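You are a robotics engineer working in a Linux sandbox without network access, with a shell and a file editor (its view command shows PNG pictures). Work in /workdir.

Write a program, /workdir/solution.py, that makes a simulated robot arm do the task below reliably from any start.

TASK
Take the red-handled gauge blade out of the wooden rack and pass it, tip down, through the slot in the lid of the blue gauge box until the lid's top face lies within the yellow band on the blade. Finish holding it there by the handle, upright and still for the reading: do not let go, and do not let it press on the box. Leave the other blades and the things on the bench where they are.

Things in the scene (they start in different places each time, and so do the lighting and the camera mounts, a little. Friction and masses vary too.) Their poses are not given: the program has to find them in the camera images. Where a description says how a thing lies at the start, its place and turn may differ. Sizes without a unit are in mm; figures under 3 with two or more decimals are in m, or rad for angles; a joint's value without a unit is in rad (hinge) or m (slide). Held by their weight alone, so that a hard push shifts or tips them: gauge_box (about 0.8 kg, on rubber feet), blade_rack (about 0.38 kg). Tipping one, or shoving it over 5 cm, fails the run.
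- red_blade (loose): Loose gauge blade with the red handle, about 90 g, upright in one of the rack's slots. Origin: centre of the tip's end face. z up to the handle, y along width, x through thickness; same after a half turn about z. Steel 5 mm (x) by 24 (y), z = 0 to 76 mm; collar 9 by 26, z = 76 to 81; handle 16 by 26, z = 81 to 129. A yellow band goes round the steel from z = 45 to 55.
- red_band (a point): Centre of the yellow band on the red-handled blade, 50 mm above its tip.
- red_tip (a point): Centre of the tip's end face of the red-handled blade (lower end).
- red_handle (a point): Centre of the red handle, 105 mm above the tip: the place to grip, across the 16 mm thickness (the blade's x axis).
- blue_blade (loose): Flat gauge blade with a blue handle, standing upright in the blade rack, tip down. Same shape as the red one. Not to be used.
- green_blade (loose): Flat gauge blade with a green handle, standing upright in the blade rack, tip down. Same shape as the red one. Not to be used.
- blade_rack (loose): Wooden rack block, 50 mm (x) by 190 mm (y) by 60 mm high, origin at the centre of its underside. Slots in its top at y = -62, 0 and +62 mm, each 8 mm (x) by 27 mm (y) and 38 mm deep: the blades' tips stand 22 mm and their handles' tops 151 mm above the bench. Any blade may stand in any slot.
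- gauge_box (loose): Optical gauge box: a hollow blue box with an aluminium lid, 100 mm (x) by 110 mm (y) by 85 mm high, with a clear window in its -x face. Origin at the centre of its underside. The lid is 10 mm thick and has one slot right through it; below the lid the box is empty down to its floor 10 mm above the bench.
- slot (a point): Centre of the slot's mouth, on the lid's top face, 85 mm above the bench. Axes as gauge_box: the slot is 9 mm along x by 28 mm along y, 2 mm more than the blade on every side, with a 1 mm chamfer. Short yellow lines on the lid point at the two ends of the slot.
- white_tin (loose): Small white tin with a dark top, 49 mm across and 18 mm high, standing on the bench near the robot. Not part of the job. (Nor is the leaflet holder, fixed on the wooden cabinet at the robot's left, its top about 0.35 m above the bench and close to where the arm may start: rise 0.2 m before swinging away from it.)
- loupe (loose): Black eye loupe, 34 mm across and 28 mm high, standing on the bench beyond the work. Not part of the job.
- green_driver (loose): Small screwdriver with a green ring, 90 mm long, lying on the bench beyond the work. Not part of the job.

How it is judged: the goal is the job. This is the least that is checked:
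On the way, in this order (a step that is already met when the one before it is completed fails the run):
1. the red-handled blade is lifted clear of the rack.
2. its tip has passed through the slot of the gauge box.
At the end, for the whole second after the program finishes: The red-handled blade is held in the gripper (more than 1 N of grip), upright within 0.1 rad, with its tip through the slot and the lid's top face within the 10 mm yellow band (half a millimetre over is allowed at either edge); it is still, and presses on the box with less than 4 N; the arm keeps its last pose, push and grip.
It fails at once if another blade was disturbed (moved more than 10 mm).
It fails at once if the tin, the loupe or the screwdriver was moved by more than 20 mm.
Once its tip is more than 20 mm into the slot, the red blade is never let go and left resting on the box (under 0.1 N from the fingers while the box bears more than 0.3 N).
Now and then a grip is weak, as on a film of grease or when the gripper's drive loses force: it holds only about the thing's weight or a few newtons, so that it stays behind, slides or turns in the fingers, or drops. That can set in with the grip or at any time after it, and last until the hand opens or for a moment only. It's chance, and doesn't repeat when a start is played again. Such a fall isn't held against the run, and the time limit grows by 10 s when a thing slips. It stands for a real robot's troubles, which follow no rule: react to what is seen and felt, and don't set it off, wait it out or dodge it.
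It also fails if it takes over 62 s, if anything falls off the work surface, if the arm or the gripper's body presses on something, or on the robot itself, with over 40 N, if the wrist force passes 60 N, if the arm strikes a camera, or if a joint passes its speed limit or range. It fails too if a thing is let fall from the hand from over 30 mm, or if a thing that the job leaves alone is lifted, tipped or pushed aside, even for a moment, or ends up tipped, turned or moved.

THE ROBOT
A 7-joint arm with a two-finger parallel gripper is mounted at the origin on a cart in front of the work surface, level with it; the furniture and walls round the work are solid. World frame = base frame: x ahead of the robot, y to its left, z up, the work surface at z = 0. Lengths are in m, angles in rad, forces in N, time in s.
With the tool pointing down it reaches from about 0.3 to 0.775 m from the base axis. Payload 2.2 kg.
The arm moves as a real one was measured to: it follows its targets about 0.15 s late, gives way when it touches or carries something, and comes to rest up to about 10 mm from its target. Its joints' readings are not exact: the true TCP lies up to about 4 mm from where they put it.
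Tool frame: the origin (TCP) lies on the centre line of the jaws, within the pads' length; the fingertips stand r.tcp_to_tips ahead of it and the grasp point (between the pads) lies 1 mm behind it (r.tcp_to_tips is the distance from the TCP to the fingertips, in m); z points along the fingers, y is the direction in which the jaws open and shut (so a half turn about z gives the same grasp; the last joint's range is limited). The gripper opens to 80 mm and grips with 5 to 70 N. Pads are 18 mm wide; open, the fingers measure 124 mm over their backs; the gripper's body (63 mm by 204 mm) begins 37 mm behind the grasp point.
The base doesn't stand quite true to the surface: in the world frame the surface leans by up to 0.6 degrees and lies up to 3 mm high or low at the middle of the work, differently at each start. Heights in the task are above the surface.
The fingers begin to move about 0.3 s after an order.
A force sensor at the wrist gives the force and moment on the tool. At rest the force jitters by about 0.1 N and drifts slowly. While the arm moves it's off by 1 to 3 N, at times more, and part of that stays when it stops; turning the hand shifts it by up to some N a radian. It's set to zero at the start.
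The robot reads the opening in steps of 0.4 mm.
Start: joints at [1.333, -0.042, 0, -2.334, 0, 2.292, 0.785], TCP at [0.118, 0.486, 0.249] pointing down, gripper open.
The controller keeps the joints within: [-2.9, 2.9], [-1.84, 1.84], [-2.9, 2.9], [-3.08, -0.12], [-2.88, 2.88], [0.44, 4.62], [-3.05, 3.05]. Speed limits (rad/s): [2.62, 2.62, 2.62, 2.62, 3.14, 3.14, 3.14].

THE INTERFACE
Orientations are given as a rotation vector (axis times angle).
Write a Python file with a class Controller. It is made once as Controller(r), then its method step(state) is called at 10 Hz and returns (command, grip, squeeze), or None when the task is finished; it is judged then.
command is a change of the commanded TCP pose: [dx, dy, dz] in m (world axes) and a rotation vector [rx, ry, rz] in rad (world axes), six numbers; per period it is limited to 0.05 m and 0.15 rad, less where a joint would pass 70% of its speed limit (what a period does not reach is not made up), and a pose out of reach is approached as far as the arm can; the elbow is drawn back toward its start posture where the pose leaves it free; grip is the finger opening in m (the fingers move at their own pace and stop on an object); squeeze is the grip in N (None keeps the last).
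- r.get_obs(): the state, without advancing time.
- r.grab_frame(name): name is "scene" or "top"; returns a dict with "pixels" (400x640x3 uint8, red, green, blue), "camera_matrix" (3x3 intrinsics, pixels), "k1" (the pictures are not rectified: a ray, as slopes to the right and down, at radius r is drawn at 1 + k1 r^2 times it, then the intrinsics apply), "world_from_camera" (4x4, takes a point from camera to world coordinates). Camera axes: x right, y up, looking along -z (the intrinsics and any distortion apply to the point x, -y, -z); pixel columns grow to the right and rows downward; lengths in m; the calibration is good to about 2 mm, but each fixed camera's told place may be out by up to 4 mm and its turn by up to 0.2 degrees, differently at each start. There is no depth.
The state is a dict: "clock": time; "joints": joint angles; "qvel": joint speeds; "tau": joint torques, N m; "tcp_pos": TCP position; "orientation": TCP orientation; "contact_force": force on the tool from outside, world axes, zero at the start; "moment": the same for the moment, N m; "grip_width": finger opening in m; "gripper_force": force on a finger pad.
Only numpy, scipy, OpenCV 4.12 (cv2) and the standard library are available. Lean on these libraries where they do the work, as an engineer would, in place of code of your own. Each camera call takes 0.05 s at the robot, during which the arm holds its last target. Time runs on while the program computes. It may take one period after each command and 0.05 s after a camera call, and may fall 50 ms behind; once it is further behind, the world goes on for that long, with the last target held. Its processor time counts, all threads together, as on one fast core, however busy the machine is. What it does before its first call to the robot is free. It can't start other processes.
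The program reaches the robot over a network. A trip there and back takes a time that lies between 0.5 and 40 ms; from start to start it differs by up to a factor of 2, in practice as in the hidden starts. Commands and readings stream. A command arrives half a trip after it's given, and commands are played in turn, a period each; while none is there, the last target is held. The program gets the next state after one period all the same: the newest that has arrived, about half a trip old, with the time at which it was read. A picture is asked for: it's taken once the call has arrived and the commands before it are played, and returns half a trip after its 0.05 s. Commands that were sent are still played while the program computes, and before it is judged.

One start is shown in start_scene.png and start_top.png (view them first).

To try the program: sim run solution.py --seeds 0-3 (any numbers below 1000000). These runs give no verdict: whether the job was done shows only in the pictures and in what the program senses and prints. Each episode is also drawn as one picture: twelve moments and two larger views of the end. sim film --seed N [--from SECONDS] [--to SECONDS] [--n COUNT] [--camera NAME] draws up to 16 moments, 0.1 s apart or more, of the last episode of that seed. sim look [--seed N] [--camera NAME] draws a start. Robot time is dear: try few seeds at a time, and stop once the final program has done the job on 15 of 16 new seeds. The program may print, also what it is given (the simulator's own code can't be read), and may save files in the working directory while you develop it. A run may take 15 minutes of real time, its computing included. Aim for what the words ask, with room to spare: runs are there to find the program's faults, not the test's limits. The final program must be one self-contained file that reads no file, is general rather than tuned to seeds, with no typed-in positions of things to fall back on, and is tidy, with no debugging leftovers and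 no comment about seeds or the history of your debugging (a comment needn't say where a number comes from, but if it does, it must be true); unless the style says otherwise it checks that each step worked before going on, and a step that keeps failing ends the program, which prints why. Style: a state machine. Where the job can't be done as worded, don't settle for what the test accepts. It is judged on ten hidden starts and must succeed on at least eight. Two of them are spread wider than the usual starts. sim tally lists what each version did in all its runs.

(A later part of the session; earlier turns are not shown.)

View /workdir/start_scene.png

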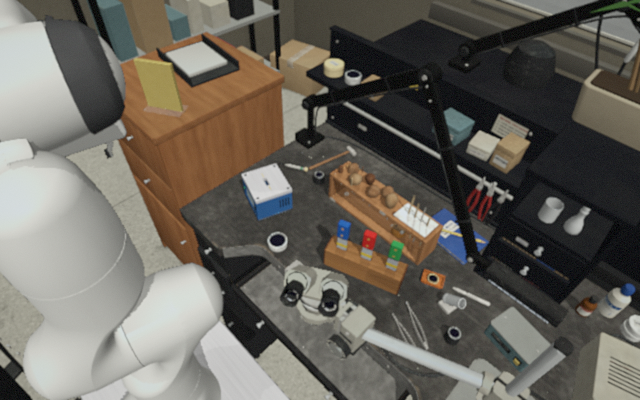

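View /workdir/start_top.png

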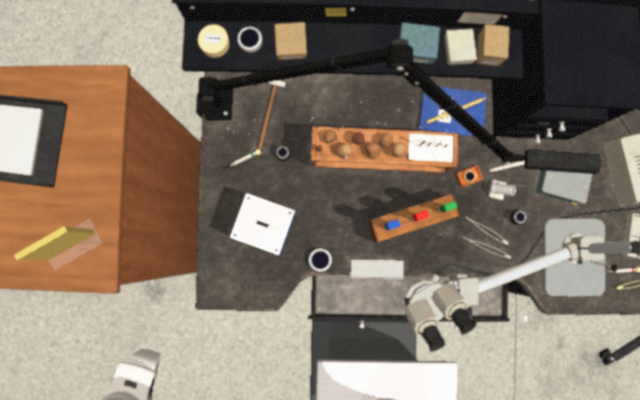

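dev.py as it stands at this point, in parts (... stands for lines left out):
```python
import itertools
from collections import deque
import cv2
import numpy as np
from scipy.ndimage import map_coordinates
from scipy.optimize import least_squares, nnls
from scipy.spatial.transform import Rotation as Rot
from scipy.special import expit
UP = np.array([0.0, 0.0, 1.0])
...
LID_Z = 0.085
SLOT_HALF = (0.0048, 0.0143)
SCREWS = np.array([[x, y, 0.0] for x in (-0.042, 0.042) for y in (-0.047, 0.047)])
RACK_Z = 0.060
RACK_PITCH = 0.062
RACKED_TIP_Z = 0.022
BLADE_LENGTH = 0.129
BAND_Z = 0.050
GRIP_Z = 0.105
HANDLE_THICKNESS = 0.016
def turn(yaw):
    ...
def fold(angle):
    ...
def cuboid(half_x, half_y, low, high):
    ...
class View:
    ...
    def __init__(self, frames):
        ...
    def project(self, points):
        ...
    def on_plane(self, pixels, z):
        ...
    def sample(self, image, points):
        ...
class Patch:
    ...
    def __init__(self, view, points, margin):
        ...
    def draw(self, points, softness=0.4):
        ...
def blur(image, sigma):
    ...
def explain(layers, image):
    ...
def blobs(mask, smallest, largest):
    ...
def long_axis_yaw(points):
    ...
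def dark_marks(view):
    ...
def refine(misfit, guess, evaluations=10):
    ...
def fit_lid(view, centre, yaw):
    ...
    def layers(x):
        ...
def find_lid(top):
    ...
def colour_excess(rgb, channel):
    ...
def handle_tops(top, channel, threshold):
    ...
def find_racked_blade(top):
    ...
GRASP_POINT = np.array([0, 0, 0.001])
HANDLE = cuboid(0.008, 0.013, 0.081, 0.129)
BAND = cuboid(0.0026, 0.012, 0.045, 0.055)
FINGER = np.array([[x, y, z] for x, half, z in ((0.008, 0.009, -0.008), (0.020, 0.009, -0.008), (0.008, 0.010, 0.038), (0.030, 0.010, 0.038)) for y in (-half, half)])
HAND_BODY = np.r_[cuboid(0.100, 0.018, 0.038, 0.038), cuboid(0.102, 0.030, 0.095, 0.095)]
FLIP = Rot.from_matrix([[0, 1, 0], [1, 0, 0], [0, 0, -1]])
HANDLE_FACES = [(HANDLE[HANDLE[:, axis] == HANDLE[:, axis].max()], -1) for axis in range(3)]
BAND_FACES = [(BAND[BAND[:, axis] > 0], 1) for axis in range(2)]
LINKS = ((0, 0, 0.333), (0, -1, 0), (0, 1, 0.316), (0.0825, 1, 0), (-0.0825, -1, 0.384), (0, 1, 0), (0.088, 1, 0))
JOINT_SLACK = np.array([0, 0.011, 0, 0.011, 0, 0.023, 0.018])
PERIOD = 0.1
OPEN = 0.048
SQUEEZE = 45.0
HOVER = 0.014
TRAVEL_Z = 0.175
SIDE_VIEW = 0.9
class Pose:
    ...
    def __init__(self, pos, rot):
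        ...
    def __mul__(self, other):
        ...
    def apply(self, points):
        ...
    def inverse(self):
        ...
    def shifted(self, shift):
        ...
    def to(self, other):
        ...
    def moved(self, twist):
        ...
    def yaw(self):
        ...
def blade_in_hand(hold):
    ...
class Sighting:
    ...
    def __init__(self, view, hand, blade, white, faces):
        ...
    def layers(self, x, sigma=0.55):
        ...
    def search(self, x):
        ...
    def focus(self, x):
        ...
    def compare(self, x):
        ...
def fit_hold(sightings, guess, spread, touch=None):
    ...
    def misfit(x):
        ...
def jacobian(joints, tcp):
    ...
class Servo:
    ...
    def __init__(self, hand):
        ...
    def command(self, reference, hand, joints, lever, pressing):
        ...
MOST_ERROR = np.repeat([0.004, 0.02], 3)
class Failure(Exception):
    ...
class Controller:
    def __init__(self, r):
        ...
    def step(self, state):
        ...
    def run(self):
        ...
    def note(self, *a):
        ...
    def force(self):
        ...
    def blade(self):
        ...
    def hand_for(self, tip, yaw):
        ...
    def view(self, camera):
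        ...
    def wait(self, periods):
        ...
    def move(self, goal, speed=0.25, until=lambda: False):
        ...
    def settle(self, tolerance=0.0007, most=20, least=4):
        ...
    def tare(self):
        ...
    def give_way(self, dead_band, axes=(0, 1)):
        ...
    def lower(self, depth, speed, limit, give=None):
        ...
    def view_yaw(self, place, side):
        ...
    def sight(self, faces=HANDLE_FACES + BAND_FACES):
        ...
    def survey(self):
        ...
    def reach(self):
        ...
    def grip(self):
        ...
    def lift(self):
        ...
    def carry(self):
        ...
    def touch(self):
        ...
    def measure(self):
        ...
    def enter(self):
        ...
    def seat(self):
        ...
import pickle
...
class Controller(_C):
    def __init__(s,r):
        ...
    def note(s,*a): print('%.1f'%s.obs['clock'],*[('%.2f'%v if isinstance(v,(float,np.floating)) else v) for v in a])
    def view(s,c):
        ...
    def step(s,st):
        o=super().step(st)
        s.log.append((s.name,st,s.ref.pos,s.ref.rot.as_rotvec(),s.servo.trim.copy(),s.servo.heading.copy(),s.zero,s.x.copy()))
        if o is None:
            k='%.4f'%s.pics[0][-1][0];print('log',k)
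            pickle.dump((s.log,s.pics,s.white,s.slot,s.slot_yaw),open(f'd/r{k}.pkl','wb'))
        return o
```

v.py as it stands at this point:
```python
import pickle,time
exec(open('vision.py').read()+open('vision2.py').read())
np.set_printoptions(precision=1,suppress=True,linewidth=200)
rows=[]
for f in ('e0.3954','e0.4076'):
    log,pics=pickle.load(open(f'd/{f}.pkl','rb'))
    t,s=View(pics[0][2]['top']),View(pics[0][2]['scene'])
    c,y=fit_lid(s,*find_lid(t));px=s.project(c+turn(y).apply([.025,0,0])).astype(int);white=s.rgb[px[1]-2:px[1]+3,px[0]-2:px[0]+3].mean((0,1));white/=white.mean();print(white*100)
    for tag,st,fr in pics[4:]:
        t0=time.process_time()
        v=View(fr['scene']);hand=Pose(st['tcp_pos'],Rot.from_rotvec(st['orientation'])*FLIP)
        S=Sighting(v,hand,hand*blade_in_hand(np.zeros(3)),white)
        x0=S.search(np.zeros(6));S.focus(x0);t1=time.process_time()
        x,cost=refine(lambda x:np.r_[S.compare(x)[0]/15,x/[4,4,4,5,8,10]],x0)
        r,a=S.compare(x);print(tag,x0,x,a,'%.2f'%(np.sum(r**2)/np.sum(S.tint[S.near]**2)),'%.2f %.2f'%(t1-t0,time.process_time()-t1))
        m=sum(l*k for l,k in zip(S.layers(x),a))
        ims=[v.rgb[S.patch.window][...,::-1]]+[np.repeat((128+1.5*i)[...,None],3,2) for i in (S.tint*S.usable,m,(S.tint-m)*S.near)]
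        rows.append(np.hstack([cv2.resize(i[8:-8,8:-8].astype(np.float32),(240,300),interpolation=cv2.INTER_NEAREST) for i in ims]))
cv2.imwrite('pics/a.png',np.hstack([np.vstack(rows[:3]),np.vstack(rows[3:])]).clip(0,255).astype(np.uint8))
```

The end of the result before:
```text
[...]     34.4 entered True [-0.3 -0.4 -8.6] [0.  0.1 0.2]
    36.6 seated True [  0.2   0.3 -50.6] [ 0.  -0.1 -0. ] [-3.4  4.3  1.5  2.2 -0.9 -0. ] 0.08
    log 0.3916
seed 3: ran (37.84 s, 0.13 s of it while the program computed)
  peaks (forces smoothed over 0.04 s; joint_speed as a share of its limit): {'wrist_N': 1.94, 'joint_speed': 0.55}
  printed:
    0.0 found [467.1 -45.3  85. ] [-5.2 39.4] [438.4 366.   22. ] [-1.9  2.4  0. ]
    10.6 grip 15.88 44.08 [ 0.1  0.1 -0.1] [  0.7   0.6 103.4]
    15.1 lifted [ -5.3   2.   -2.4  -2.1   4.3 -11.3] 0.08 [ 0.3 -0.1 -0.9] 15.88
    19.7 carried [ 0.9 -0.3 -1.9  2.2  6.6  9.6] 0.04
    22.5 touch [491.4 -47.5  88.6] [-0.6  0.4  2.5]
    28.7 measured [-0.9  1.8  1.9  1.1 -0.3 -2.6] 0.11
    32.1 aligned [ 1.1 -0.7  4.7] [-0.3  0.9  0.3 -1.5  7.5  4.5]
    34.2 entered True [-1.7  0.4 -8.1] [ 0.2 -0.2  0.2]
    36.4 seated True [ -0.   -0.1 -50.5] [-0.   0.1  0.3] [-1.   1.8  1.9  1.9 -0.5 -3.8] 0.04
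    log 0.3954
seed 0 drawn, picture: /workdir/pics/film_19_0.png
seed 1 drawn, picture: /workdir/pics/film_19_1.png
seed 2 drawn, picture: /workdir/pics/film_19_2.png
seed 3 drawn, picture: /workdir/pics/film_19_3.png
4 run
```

```bash
cd /workdir; cat > lib.py <<'E'
import pickle,time,sys,glob
exec(open(SRC).read())
np.set_printoptions(precision=1,suppress=True,linewidth=220)
def load(k):
    log,pics,white,slot,yaw=pickle.load(open(f'd/r{k}.pkl','rb'));out=[]
    for name,c,st,x,rgb,K,k1,axes,eye in pics:
        v=View.__new__(View);v.rgb=rgb.astype(np.float32);v.matrix,v.k1,v.axes,v.eye=K,k1,axes,eye
        out.append((name,c,Pose(st['tcp_pos'],Rot.from_rotvec(st['orientation'])*FLIP),x,v))
    return log,out,white,slot,yaw
def panel(S,x,n=4):
    r,a=S.compare(x);m=sum(l*k for l,k in zip(S.layers(x),a))
    ims=[S.patch.view.rgb[S.patch.window][...,::-1]]+[np.repeat((128+1.5*i)[...,None],3,2) for i in (S.tint*S.usable,m,(S.tint-m)*S.near)]
    return np.vstack([cv2.resize(i[12:-12,12:-12].astype(np.float32),(200,240),interpolation=cv2.INTER_NEAREST) for i in ims[:n]])
def trace(k,t0,t1,step=1):
    for name,st,p,r,trim,hd,zero,x in load(k)[0][::step]:
        if t0<=st['clock']<=t1:
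            hand=Pose(st['tcp_pos'],Rot.from_rotvec(st['orientation'])*FLIP);ref=Pose(p,Rot.from_rotvec(r));l=blade_in_hand(x[3:]).pos
            print('%5.1f %-7s'%(st['clock'],name),ref.apply(l)*1000,(hand.apply(l)-ref.apply(l))*1000,ref.to(hand)[3:]*1000,'trim',trim*1000,hd[[1,3,5,6]],'F',st['contact_force']-zero,'%.1f %.0f'%(st['grip_width']*1000,st['gripper_force']))
E
cat > v.py <<'E'
SRC='dev.py';exec(open('lib.py').read())
cols=[]
for k in ('0.4076','0.4213','0.3916','0.3954'):
    log,pics,white,slot,yaw=load(k)
    for name,c,hand,x,v in pics:
        if name=='measure':
            S=Sighting(v,hand,hand*blade_in_hand(np.zeros(3)),white,HANDLE_FACES+BAND_FACES);x=pics[-1][3];S.focus(x);cols.append(panel(S,x))
cv2.imwrite('pics/a.png',np.hstack(cols).clip(0,255).astype(np.uint8))
trace('0.4076',9.5,14.5);trace('0.4076',30,36)
E
python3 v.py
```

View /workdir/pics/a.png

```text
  9.6 reach   [451.1  29.1  22. ] [ 0.9  0.4 -0.2] [ 2.5 -5.   0.5] trim [  9.1   0.2   3.3   8.5 -12.  -12.4] [ 1. -1.  1. -1.] F [ 0.1 -0.3 -0.1] 48.0 0
  9.7 grip    [451.1  29.1  22. ] [ 1.1  0.5 -0.4] [ 2.8 -5.   0.5] trim [  9.    0.1   3.4   7.9 -10.9 -12.5] [ 1. -1.  1. -1.] F [ 0.  -0.1 -0. ] 48.0 0
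  9.8 grip    [451.1  29.1  22. ] [ 1.2  0.6 -0.4] [ 3.1 -4.9  0.4] trim [  8.8   0.1   3.5   7.2  -9.9 -12.6] [ 1. -1.  1. -1.] F [-0.1 -0.1 -0.2] 48.0 0
  9.9 grip    [451.1  29.1  22. ] [ 1.3  0.7 -0.4] [ 3.4 -4.9  0.4] trim [  8.7   0.    3.6   6.5  -8.8 -12.7] [ 1. -1.  1. -1.] F [-0.1 -0.3 -0.2] 48.0 0
 10.0 grip    [451.1  29.1  22. ] [ 1.3  0.7 -0.4] [ 3.7 -4.9  0.3] trim [  8.5  -0.1   3.7   5.7  -7.7 -12.7] [ 1. -1.  1. -1.] F [-0.2  0.1 -0.1] 48.0 0
 10.1 grip    [451.1  29.1  22. ] [ 1.3  0.8 -0.4] [ 4.  -4.9  0.2] trim [  8.3  -0.2   3.8   4.8  -6.6 -12.8] [ 1. -1.  1. -1.] F [-0.1  0.1 -0.1] 43.8 0
 10.2 grip    [451.1  29.1  22. ] [ 1.3  0.8 -0.5] [ 4.2 -4.8  0.2] trim [  8.1  -0.2   3.9   3.8  -5.6 -12.8] [ 1. -1.  1. -1.] F [-0.1 -0.1 -0.1] 34.8 0
 10.3 grip    [451.1  29.1  22. ] [ 1.3  0.9 -0.5] [ 4.5 -4.8  0.1] trim [  7.9  -0.3   4.    2.9  -4.5 -12.8] [ 1. -1.  1. -1.] F [0.1 0.1 0. ] 26.8 0
 10.4 grip    [451.1  29.1  22. ] [ 1.3  1.  -0.5] [ 4.8 -4.7  0. ] trim [  7.8  -0.4   4.1   1.8  -3.5 -12.8] [ 1. -1.  1. -1.] F [-0.3 -0.1  0. ] 24.6 0
 10.5 grip    [451.1  29.1  22. ] [ 1.2  1.  -0.5] [ 5.  -4.7  0. ] trim [  7.6  -0.6   4.2   0.7  -2.5 -12.9] [ 1. -1.  1. -1.] F [ 0.1 -0.1  0.1] 23.4 0
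 10.6 grip    [451.1  29.1  22. ] [ 1.2  1.1 -0.5] [ 5.2 -4.6 -0. ] trim [  7.4  -0.7   4.3  -0.4  -1.5 -12.8] [ 1. -1.  1. -1.] F [-0.1 -0.1  0. ] 21.9 0
 10.7 grip    [451.1  29.1  22. ] [ 1.2  1.1 -0.5] [ 5.4 -4.6 -0.1] trim [  7.3  -0.8   4.4  -1.6  -0.5 -12.8] [ 1. -1.  1. -1.] F [0.1 0.1 0.1] 20.8 0
 10.8 grip    [451.1  29.1  22. ] [ 1.2  1.2 -0.5] [ 5.6 -4.6 -0.1] trim [  7.1  -0.9   4.6  -2.9   0.6 -12.8] [ 1. -1.  1. -1.] F [-0.2 -0.3  0.1] 19.7 0
 10.9 grip    [451.1  29.1  22. ] [ 1.2  1.2 -0.5] [ 5.8 -4.5 -0.2] trim [  6.9  -1.    4.7  -4.1   1.6 -12.8] [ 1. -1.  1. -1.] F [-0.1 -0.   0.3] 18.1 0
 11.0 grip    [451.1  29.1  22. ] [ 1.2  1.3 -0.5] [ 6.  -4.5 -0.2] trim [  6.8  -1.2   4.8  -5.5   2.5 -12.7] [ 1. -1.  1. -1.] F [ 0.1 -0.   0. ] 17.0 0
 11.1 grip    [451.1  29.1  22. ] [ 1.2  1.2 -0.5] [ 6.2 -4.5 -0.3] trim [  6.6  -1.3   4.9  -6.8   3.5 -12.7] [ 1. -1.  1. -1.] F [-1.2 -0.7  0.8] 15.9 19
 11.2 grip    [450.8  29.   22. ] [ 1.5  1.1 -0.5] [ 5.9 -4.5 -0.2] trim [  6.4  -1.4   5.   -8.1   4.5 -12.6] [ 0.7 -1.   1.  -1. ] F [-1.3 -0.   1.3] 15.9 45
 11.3 grip    [450.6  28.8  22. ] [ 1.7  1.2 -0.5] [ 5.4 -4.5  1.2] trim [  6.3  -1.5   5.2  -9.3   5.5 -12.9] [ 0.4 -1.   1.  -1. ] F [-1.5 -0.4  1.6] 15.9 45
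 11.4 grip    [450.3  28.6  22. ] [ 2.1  1.3 -0.5] [ 4.7 -4.6  2.9] trim [  6.1  -1.6   5.3 -10.4   6.5 -13.5] [ 0.1 -1.   1.  -1. ] F [-1.8 -0.2  1.3] 15.9 45
 11.5 grip    [449.9  28.4  22. ] [ 2.5  1.4 -0.5] [ 4.  -4.7  4.5] trim [  5.8  -1.7   5.4 -11.3   7.6 -14.5] [-0.3 -1.   1.  -1. ] F [-1.7  0.1  0.1] 15.9 45
 11.6 grip    [449.6  28.3  22. ] [ 3.   1.2 -0.4] [ 3.2 -5.   5.7] trim [  5.5  -1.8   5.5 -12.    8.7 -15.7] [-0.7 -1.   1.  -1. ] F [-1.4 -0.3 -1.3] 15.9 45
 11.7 grip    [449.4  28.1  22. ] [4.1 0.8 0. ] [ 2.5 -6.4  6.3] trim [  4.9  -1.8   5.5 -12.5  10.1 -17.1] [-0.9 -1.   1.  -1. ] F [-1.2 -0.4 -0.7] 15.9 45
 11.8 lift    [449.4  28.1  23. ] [ 5.1  0.9 -0.4] [ 2.5 -8.1  6.4] trim [  4.   -1.9   5.3 -13.1  11.9 -18.5] [-1.  -1.  -0.4 -0.8] F [-0.8 -0.2 -1.2] 15.9 45
 11.9 lift    [449.4  28.1  25. ] [ 6.   1.1 -1.9] [ 2.3 -9.5  5.9] trim [  3.2  -2.1   5.1 -13.6  13.9 -19.8] [-1.  -0.9 -1.  -0.5] F [-1.3 -0.1 -1.7] 15.9 45
 12.0 lift    [449.4  28.1  28. ] [ 4.4  1.1 -5. ] [ 2.  -4.3  4.1] trim [  2.3  -2.4   4.9 -14.   14.8 -20.6] [-1.  -0.9 -1.   0. ] F [ 0.8 -0.  -0.6] 15.9 44
 12.1 lift    [449.4  28.1  31. ] [ 0.   0.8 -8.3] [ 1.4  9.7 -0. ] trim [  2.3  -2.5   5.1 -14.3  12.9 -20.6] [-1.  -0.8 -1.   0.5] F [ 1.4  0.4 -1.4] 15.9 44
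 12.2 lift    [449.4  28.1  34. ] [ -2.9   0.7 -10.3] [ 1.1 18.9 -6.3] trim [  2.9  -2.7   5.5 -14.5   9.2 -19.4] [-1.  -0.7 -1.   0.9] F [ 1.   0.3 -1.3] 15.9 44
 12.3 lift    [449.4  28.1  37. ] [ -3.2   0.4 -10.4] [  1.   20.3 -14.3] trim [  3.5  -2.7   6.  -14.7   5.3 -16.6] [-1.  -0.6 -1.   1. ] F [ 0.8  0.7 -1.7] 15.9 44
 12.4 lift    [449.4  28.1  40. ] [-2.8  0.4 -9.5] [  1.1  19.2 -22.3] trim [  4.1  -2.8   6.2 -14.9   1.6 -12.7] [-1.  -0.4 -1.   1. ] F [-0.1  0.9 -1.3] 15.9 44
 12.5 lift    [449.4  28.1  43. ] [-2.1  0.2 -8.3] [  1.   16.5 -27. ] trim [  4.5  -2.9   6.3 -15.1  -1.6  -8.8] [-1.  -0.1 -1.   1. ] F [-0.4  0.8 -0.7] 15.9 44
 12.6 lift    [449.4  28.1  46. ] [-0.7  0.  -7. ] [  1.   11.9 -27.4] trim [  4.6  -2.9   6.1 -15.3  -3.9  -4.9] [-1.   0.2 -1.   1. ] F [-0.6  0.1 -1.1] 15.9 45
 12.7 lift    [449.4  28.1  49. ] [ 0.2 -0.4 -6.4] [  0.6   9.  -26.2] trim [  4.6  -2.8   5.7 -15.4  -5.7  -1. ] [-1.   0.5 -1.   1. ] F [-1.1 -0.7 -1.4] 15.9 45
 12.8 lift    [449.4  28.1  52. ] [ 2.  -0.4 -5.7] [  0.4   4.2 -24.7] trim [  4.2  -2.7   5.3 -15.5  -6.5   2.9] [-1.   0.8 -1.   1. ] F [-1.6  0.2 -1. ] 15.9 45
 12.9 lift    [449.4  28.1  55. ] [ 4.2  0.3 -4.9] [  0.8  -0.9 -22.7] trim [  3.4  -2.8   4.6 -15.6  -6.3   6.8] [-1.  1. -1.  1.] F [-1.4  0.3 -1.1] 15.9 45
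 13.0 lift    [449.4  28.1  58. ] [ 6.4  0.9 -4. ] [  0.9  -5.8 -20.7] trim [  2.6  -2.9   3.9 -15.8  -5.2  10.7] [-1.  1. -1.  1.] F [-0.9 -0.3 -0.9] 15.9 45
 13.1 lift    [449.4  28.1  61. ] [ 7.6  1.1 -3.5] [  1.   -8.6 -19.4] trim [  1.9  -3.1   3.1 -16.   -3.5  14.4] [-1.  1. -1.  1.] F [-0.2  0.3 -0.9] 15.9 45
 13.2 lift    [449.4  28.1  64. ] [ 7.9  1.1 -3.6] [  0.8 -10.1 -18.5] trim [  1.1  -3.3   2.3 -16.2  -1.6  18.1] [-1.  1. -1.  1.] F [-0.1  0.5 -0.9] 15.9 44
 13.3 lift    [449.4  28.1  67. ] [ 8.4  0.7 -3.7] [  0.4 -12.4 -17.7] trim [  0.3  -3.5   1.5 -16.3   0.8  21.5] [-1.  1. -1.  1.] F [-0.2 -0.1 -1.4] 15.9 44
 13.4 lift    [449.4  28.1  70. ] [ 7.8  0.5 -4.4] [ -0.1 -11.3 -17. ] trim [ -0.5  -3.6   0.8 -16.2   3.   24.8] [-1.  1. -1.  1.] F [ 0.2  0.1 -1.3] 15.9 44
 13.5 lift    [449.4  28.1  73. ] [ 6.8  0.3 -5.2] [ -0.5  -9.2 -16.3] trim [ -1.3  -3.6   0.2 -16.1   4.8  28. ] [-1.  1. -1.  1.] F [-0.6  0.6 -1.1] 15.9 44
 13.6 lift    [449.4  28.1  76. ] [ 5.8  0.3 -6.1] [ -0.9  -7.  -15.6] trim [ -2.   -3.7  -0.2 -16.    6.2  31. ] [-1.  1. -1.  1.] F [-0.1  0.2 -1. ] 15.9 44
 13.7 lift    [449.4  28.1  79. ] [ 4.7  0.3 -6.8] [ -1.   -4.8 -13.8] trim [ -2.8  -3.8  -0.4 -15.8   7.1  33.7] [-1.  1. -1.  1.] F [ 0.5  0.3 -1. ] 15.9 44
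 13.8 lift    [449.4  28.2  82.3] [ 3.7  0.2 -7.6] [-0.9 -3.1 12.7] trim [ -3.5  -3.8  -0.5 -15.6   7.7  35.8] [-1.  1. -1.  1.] F [-0.1  0.1 -0.7] 15.9 44
 13.9 lift    [449.6  28.2  91.1] [  2.7   0.  -13.8] [-0.7 -1.7 79.6] trim [ -3.9  -3.8  -0.6 -15.5   7.9  36.8] [-1.  1. -1.  1.] F [-0.5 -0.4 -1.4] 15.9 44
 14.0 lift    [449.8  28.4 103.9] [  1.7  -0.2 -23.7] [ -0.5  -0.7 172.3] trim [ -4.   -3.8  -0.6 -15.5   8.   36.9] [-1.  1. -1.  1.] F [-0.5  0.1 -0.1] 15.9 44
 14.1 lift    [450.1  28.5 119. ] [  1.1  -1.  -34.6] [ -0.1  -0.1 268.5] trim [ -4.   -3.8  -0.6 -15.5   8.   36.3] [-1.  1. -1.  1.] F [-0.4  0.5 -0.3] 15.9 44
 14.2 lift    [450.4  28.7 135. ] [  1.7  -1.5 -41.9] [  0.2  -0.6 333.5] trim [ -4.1  -3.8  -0.6 -15.5   8.   35.9] [-1.  1. -1.  1.] F [-0.5  0.8 -1.3] 15.9 44
 14.3 lift    [450.6  28.8 150.1] [  2.9  -1.2 -43.5] [  0.3  -2.4 363.3] trim [ -4.1  -3.8  -0.5 -15.5   8.   35.6] [-1.  1. -1.  1.] F [ 0.8  0.1 -1.5] 15.9 44
 14.4 lift    [450.9  29.  162.9] [  3.7  -0.8 -39.5] [  0.   -4.6 356.8] trim [ -4.2  -3.8  -0.5 -15.5   8.1  35.2] [-1.  1. -1.  1.] F [ 1.2 -1.3 -1. ] 15.9 44
 14.5 lift    [451.   29.1 171.7] [  3.6  -0.8 -30.8] [ -0.7  -6.5 313.9] trim [ -4.3  -3.7  -0.6 -15.5   8.3  34.6] [-1.  1. -1.  1.] F [ 0.4  1.1 -0. ] 15.9 44
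 30.1 measure [469.1 344.4 102.5] [-2.6 -0.3  0. ] [ 2.9  0.8 -7.3] trim [ 3.3  3.4  5.9 10.  -3.9  8.2] [-1. -1. -1.  1.] F [1.8 3.1 0.1] 15.9 44
 30.2 measure [469.1 344.4 102.5] [-2.2 -0.1  0.4] [ 4.   0.7 -8. ] trim [ 3.8  3.4  5.8  9.1 -4.1  9.9] [-1. -1. -1.  1.] F [1.8 3.1 0. ] 15.9 44
 30.3 measure [469.1 344.4 102.5] [-1.9  0.1  0.8] [ 4.9  0.9 -8.3] trim [ 4.2  3.4  5.6  8.  -4.2 11.8] [-1. -1. -1.  1.] F [ 1.8  3.5 -0.2] 15.9 44
 30.4 measure [469.1 344.4 102.5] [-1.7  0.2  1. ] [ 5.6  1.3 -8.6] trim [ 4.6  3.4  5.4  6.8 -4.5 13.7] [-1. -1. -1.  1.] F [ 1.7  2.8 -0.3] 15.9 44
 30.5 enter   [469.9 335.7  96.5] [-1.7  0.1 -0.3] [-5.1  1.  -5.7] trim [ 5.   3.3  5.1  5.5 -5.  15.5] [-1. -1.  1. -1.] F [1.8 3.  0. ] 15.9 44
 30.8 enter   [469.8 336.2  99.3] [-1.7 -0.3 -3.1] [-25.1   0.6  -0.4] trim [ 5.3  3.2  4.9  4.1 -5.6 17.3] [-1. -1.  1. -1.] F [ 1.7  2.9 -0.1] 15.9 44
 30.9 enter   [469.8 336.5 100.9] [ 0.   0.6 -3.1] [-33.6  -3.3   7.2] trim [ 5.4  2.9  4.5  2.9 -5.6 18. ] [-1. -1.  1. -1.] F [ 0.6  3.1 -0.5] 15.9 44
 31.0 enter   [469.8 336.5  99.7] [5.4 2.5 1.9] [-25.3 -13.2  18.6] trim [ 4.6  2.2  3.7  2.8 -3.5 15.6] [-0.1 -1.   1.  -1. ] F [1.5 3.6 0.6] 15.9 44
 31.1 enter   [469.8 336.5  98.5] [8.9 1.4 5.6] [-18.5 -16.9  22.7] trim [ 3.7  1.9  2.8  5.1  0.  11.3] [ 0.9 -1.   1.  -1. ] F [1.4 2.8 0.4] 15.9 44
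 31.2 enter   [469.8 336.5  97.3] [ 9.4 -0.2  6.6] [-14.8 -13.6  23. ] trim [2.9 1.9 2.1 8.3 3.  7. ] [ 1. -1.  1. -1.] F [2.1 3.  0.7] 15.9 44
 31.3 enter   [469.8 336.5  96.1] [ 4.9 -2.8  3.4] [-18.   -3.5  22.1] trim [ 2.   2.5  2.  12.2  3.7  2.7] [ 1. -1.  1. -1.] F [ 1.9  3.9 -0.9] 15.9 44
 31.4 enter   [469.8 336.5  94.9] [-0.  -4.3 -1.1] [-20.4   5.7  21.2] trim [ 2.   3.4  2.9 16.5  2.5 -1.6] [ 1. -1.  1. -1.] F [ 0.8  2.8 -0.5] 15.9 44
 31.5 enter   [469.8 336.5  93.7] [-1.9 -3.8 -3.4] [-18.3   9.   19.3] trim [ 2.4  4.2  3.7 20.4  0.5 -5.8] [ 1. -1.  1. -1.] F [0.8 3.3 0.1] 15.9 44
 31.6 enter   [469.8 336.5  92.5] [-2.  -2.6 -3. ] [-13.9   9.   16.7] trim [ 2.8  4.8  4.6 23.4 -1.4 -9.4] [ 1. -1.  1. -1.] F [1.6 2.9 0.2] 15.9 44
 31.7 enter   [469.8 336.5  91.9] [-1.5 -1.2 -2.2] [-8.8  7.5 14.1] trim [  3.2   5.    5.5  25.3  -3.  -12.5] [ 1. -1.  1. -1.] F [1.8 3.1 0.1] 15.9 44
 31.8 enter   [469.8 336.5  91.9] [-0.9 -0.1 -2.1] [-4.6  5.9 12. ] trim [  3.4   5.1   6.2  26.3  -4.3 -15.1] [ 1. -1.  1. -1.] F [1.9 3.5 0. ] 15.9 44
 31.9 enter   [469.8 336.5  91.9] [-0.5  0.5 -2.1] [-1.5  4.3 10.6] trim [  3.5   4.9   6.8  26.7  -5.3 -17.4] [ 1. -1.  1. -1.] F [ 1.7  3.2 -0.1] 15.9 44
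 32.0 enter   [469.8 336.5  91.9] [ 0.1  0.9 -2.1] [0.6 2.9 9.7] trim [  3.5   4.7   7.3  26.5  -5.9 -19.6] [ 1. -1.  1. -1.] F [ 1.5  3.  -0. ] 15.9 44
 32.1 enter   [469.8 336.5  91.9] [ 0.6  1.1 -1.9] [1.9 1.7 9.2] trim [  3.3   4.5   7.7  26.1  -6.3 -21.6] [ 1. -1.  1. -1.] F [1.8 3.2 0. ] 15.9 44
 32.2 enter   [469.8 336.5  91.9] [ 0.9  1.2 -1.8] [2.7 1.2 8.8] trim [  3.1   4.2   8.1  25.5  -6.5 -23.5] [ 1. -1.  1. -1.] F [1.7 3.3 0.3] 15.9 44
 32.3 enter   [469.8 336.5  91.9] [ 1.   1.2 -1.8] [3.2 1.1 8.5] trim [  2.9   4.    8.5  24.8  -6.8 -25.4] [ 1. -1.  1. -1.] F [1.5 3.  0.2] 15.9 44
 32.4 enter   [469.8 336.5  91.9] [ 1.1  1.2 -1.8] [3.4 1.2 8.3] trim [  2.7   3.7   8.9  24.1  -7.  -27.2] [ 1. -1.  1. -1.] F [1.4 3.1 0.2] 15.9 44
 32.5 enter   [469.8 336.5  91.9] [ 1.1  1.1 -1.8] [3.7 1.4 8.2] trim [  2.4   3.4   9.3  23.2  -7.4 -29. ] [ 1. -1.  1. -1.] F [1.7 2.9 0.2] 15.9 44
 32.6 enter   [469.8 336.5  91.9] [ 1.1  1.1 -1.8] [3.9 1.6 7.7] trim [  2.2   3.2   9.7  22.4  -7.7 -30.7] [ 1. -1.  1. -1.] F [1.6 3.2 0.3] 15.9 44
 32.7 enter   [469.8 336.5  91.9] [ 1.   1.2 -1.8] [4.1 1.8 6.3] trim [  2.    2.9  10.1  21.5  -8.1 -32.1] [ 1. -1.  1. -1.] F [ 1.9  3.  -0. ] 15.9 44
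 32.8 enter   [469.8 336.5  91.9] [ 1.   1.3 -1.9] [4.3 2.  4.4] trim [  1.8   2.6  10.5  20.6  -8.5 -33.1] [ 1. -1.  1. -1.] F [ 2.1  3.1 -0. ] 15.9 44
 32.9 enter   [469.8 336.5  91.9] [ 0.9  1.4 -1.9] [4.5 2.2 2.4] trim [  1.6   2.4  10.9  19.6  -9.  -33.6] [ 1. -1.  1. -1.] F [2.1 3.  0.2] 15.9 44
 33.0 enter   [469.8 336.5  91.9] [ 0.8  1.4 -1.9] [4.6 2.4 0.5] trim [  1.4   2.   11.3  18.6  -9.5 -33.7] [ 1. -1.  1. -1.] F [1.6 2.9 0. ] 15.9 44
 33.1 enter   [469.8 336.5  91.9] [ 0.8  1.5 -1.9] [ 4.8  2.5 -1. ] trim [  1.2   1.7  11.7  17.5 -10.1 -33.5] [ 1. -1.  1. -1.] F [1.7 3.1 0.1] 15.9 44
 33.2 enter   [469.8 336.5  91.9] [ 0.8  1.5 -1.9] [ 4.9  2.7 -2.2] trim [  1.    1.4  12.1  16.4 -10.7 -33. ] [ 1. -1.  1. -1.] F [1.9 3.  0.2] 15.9 44
 33.3 enter   [469.8 336.5  91.9] [ 0.8  1.5 -1.9] [ 5.1  2.8 -3. ] trim [  0.9   1.1  12.6  15.3 -11.3 -32.4] [ 1. -1.  1. -1.] F [1.9 2.9 0.2] 15.9 45
 33.4 enter   [469.8 336.5  91.9] [ 0.8  1.5 -1.7] [ 5.4  2.7 -3.4] trim [  0.7   0.7  12.9  14.1 -11.9 -31.6] [ 1. -1.  1. -1.] F [1.7 2.7 0.3] 15.9 44
 33.5 enter   [469.8 336.5  91.9] [ 0.9  1.6 -1.3] [ 6.   2.3 -3.7] trim [  0.5   0.4  13.2  12.8 -12.4 -30.8] [ 1. -1.  1. -1.] F [1.5 3.  0.5] 15.9 44
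 33.6 enter   [469.8 336.5  91.9] [ 1.1  1.8 -0.8] [ 6.7  1.7 -3.7] trim [  0.2  -0.   13.4  11.3 -12.8 -30. ] [ 1. -1.  1. -1.] F [1.9 3.1 0.1] 15.9 44
 33.7 enter   [469.8 336.5  91.9] [ 1.2  1.9 -0.4] [ 7.3  1.1 -3.8] trim [ -0.1  -0.4  13.5   9.7 -13.  -29.1] [ 1. -1.  1. -1.] F [1.9 2.8 0.4] 15.9 44
 33.8 enter   [469.8 336.5  91. ] [1.3 2.  0.8] [ 7.7  0.8 -3.8] trim [ -0.3  -0.9  13.5   8.  -13.2 -28.3] [ 1. -1.  1. -1.] F [ 0.2  0.1 -0.3] 15.9 44
 34.0 enter   [469.8 336.5  90.1] [0.9 1.7 1.8] [ 7.8  1.2 -3.9] trim [ -0.5  -1.2  13.5   6.3 -13.5 -27.5] [ 1. -1.  1. -1.] F [-0.4 -0.2 -0.2] 15.9 44
 34.1 enter   [469.8 336.5  89.2] [0.7 1.6 2.5] [ 7.5  1.7 -3.9] trim [ -0.7  -1.6  13.5   4.7 -13.8 -26.6] [ 1. -1.  1. -1.] F [ 0.   0.  -0.1] 15.9 44
 34.2 enter   [469.8 336.5  88.3] [-0.   1.1  2.7] [ 6.7  3.  -3.9] trim [ -0.7  -1.8  13.5   3.2 -14.5 -25.8] [ 1. -1.  1. -1.] F [ 0.1 -0.3 -0.3] 15.9 44
 34.3 enter   [469.8 336.5  87.4] [-0.8  0.5  2.9] [ 5.7  4.5 -3.9] trim [ -0.5  -1.9  13.5   2.  -15.5 -24.9] [ 1. -1.  1. -1.] F [ 0.   0.1 -0.7] 15.9 44
 34.4 enter   [469.8 336.5  86.5] [-1.5  0.   3.1] [ 4.7  5.8 -3.9] trim [ -0.2  -2.   13.5   1.  -16.7 -24.1] [ 1. -1.  1. -1.] F [-0.1 -0.3 -0.3] 15.9 44
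 34.5 enter   [469.8 336.5  85.6] [-1.9 -0.6  3.5] [ 3.3  6.4 -3.1] trim [  0.2  -1.8  13.5   0.3 -18.1 -23.4] [ 1. -1.  1. -1.] F [-0.1  0.3  0.2] 15.9 44
 34.6 enter   [469.8 336.5  84.7] [-2.1 -1.1  4. ] [ 1.7  6.5 -1.9] trim [  0.7  -1.6  13.5  -0.1 -19.5 -23. ] [ 1. -1.  1. -1.] F [-0.4  0.1 -0.1] 15.9 44
 34.7 enter   [469.8 336.5  83.8] [-2.3 -1.7  4.5] [ 0.1  6.4 -0.8] trim [  1.2  -1.2  13.5  -0.1 -20.9 -22.8] [ 1. -1.  1. -1.] F [0.1 0.2 0. ] 15.9 44
 34.8 enter   [469.8 336.5  82.9] [-2.3 -2.   5.1] [-0.9  5.8 -0.1] trim [  1.7  -0.8  13.5   0.1 -22.2 -22.8] [ 1. -1.  1. -1.] F [-0.1  0.3  0. ] 15.9 44
 34.9 enter   [469.8 336.5  82. ] [-2.2 -2.   5.8] [-1.2  4.4  0.4] trim [  2.2  -0.4  13.5   0.4 -23.1 -22.9] [ 1. -1.  1. -1.] F [ 0.3  0.2 -0.1] 15.9 44
 35.0 enter   [469.8 336.5  81.1] [-2.  -2.   6.4] [-1.1  2.8  0.7] trim [  2.6   0.1  13.5   0.6 -23.7 -23. ] [ 1. -1.  1. -1.] F [ 0.2  0.2 -0.4] 15.9 44
 35.1 enter   [469.8 336.5  80.2] [-1.8 -1.8  7.1] [-0.7  1.2  0.8] trim [  3.    0.5  13.5   0.7 -24.  -23.2] [ 1. -1.  1. -1.] F [ 0.  -0.4  0.5] 15.9 45
 35.2 enter   [469.8 336.5  79.3] [-1.6 -1.6  8. ] [-0.2 -0.1  0.8] trim [  3.3   0.8  13.5   0.8 -24.  -23.4] [ 1. -1.  1. -1.] F [-0.1 -0.1  0.7] 15.9 45
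 35.3 enter   [469.8 336.5  78.4] [-1.4 -1.4  8.9] [ 0.1 -1.   0.6] trim [  3.7   1.1  13.5   0.8 -23.7 -23.5] [ 1. -1.  1. -1.] F [-0.3 -0.2  1.2] 15.9 45
 35.4 enter   [469.8 336.5  77.5] [-1.3 -1.3  9.7] [ 0.5 -1.7  0.5] trim [  3.9   1.4  13.5   0.7 -23.4 -23.6] [ 1. -1.  1. -1.] F [-0.4 -0.5  1.6] 15.9 45
 35.5 enter   [469.8 336.5  77.5] [-1.2 -1.2  9.7] [ 0.6 -2.   0.3] trim [  3.9   1.4  13.5   0.7 -23.4 -23.6] [ 1. -1.  1. -1.] F [-0.4 -0.4  2.4] 15.9 45
```

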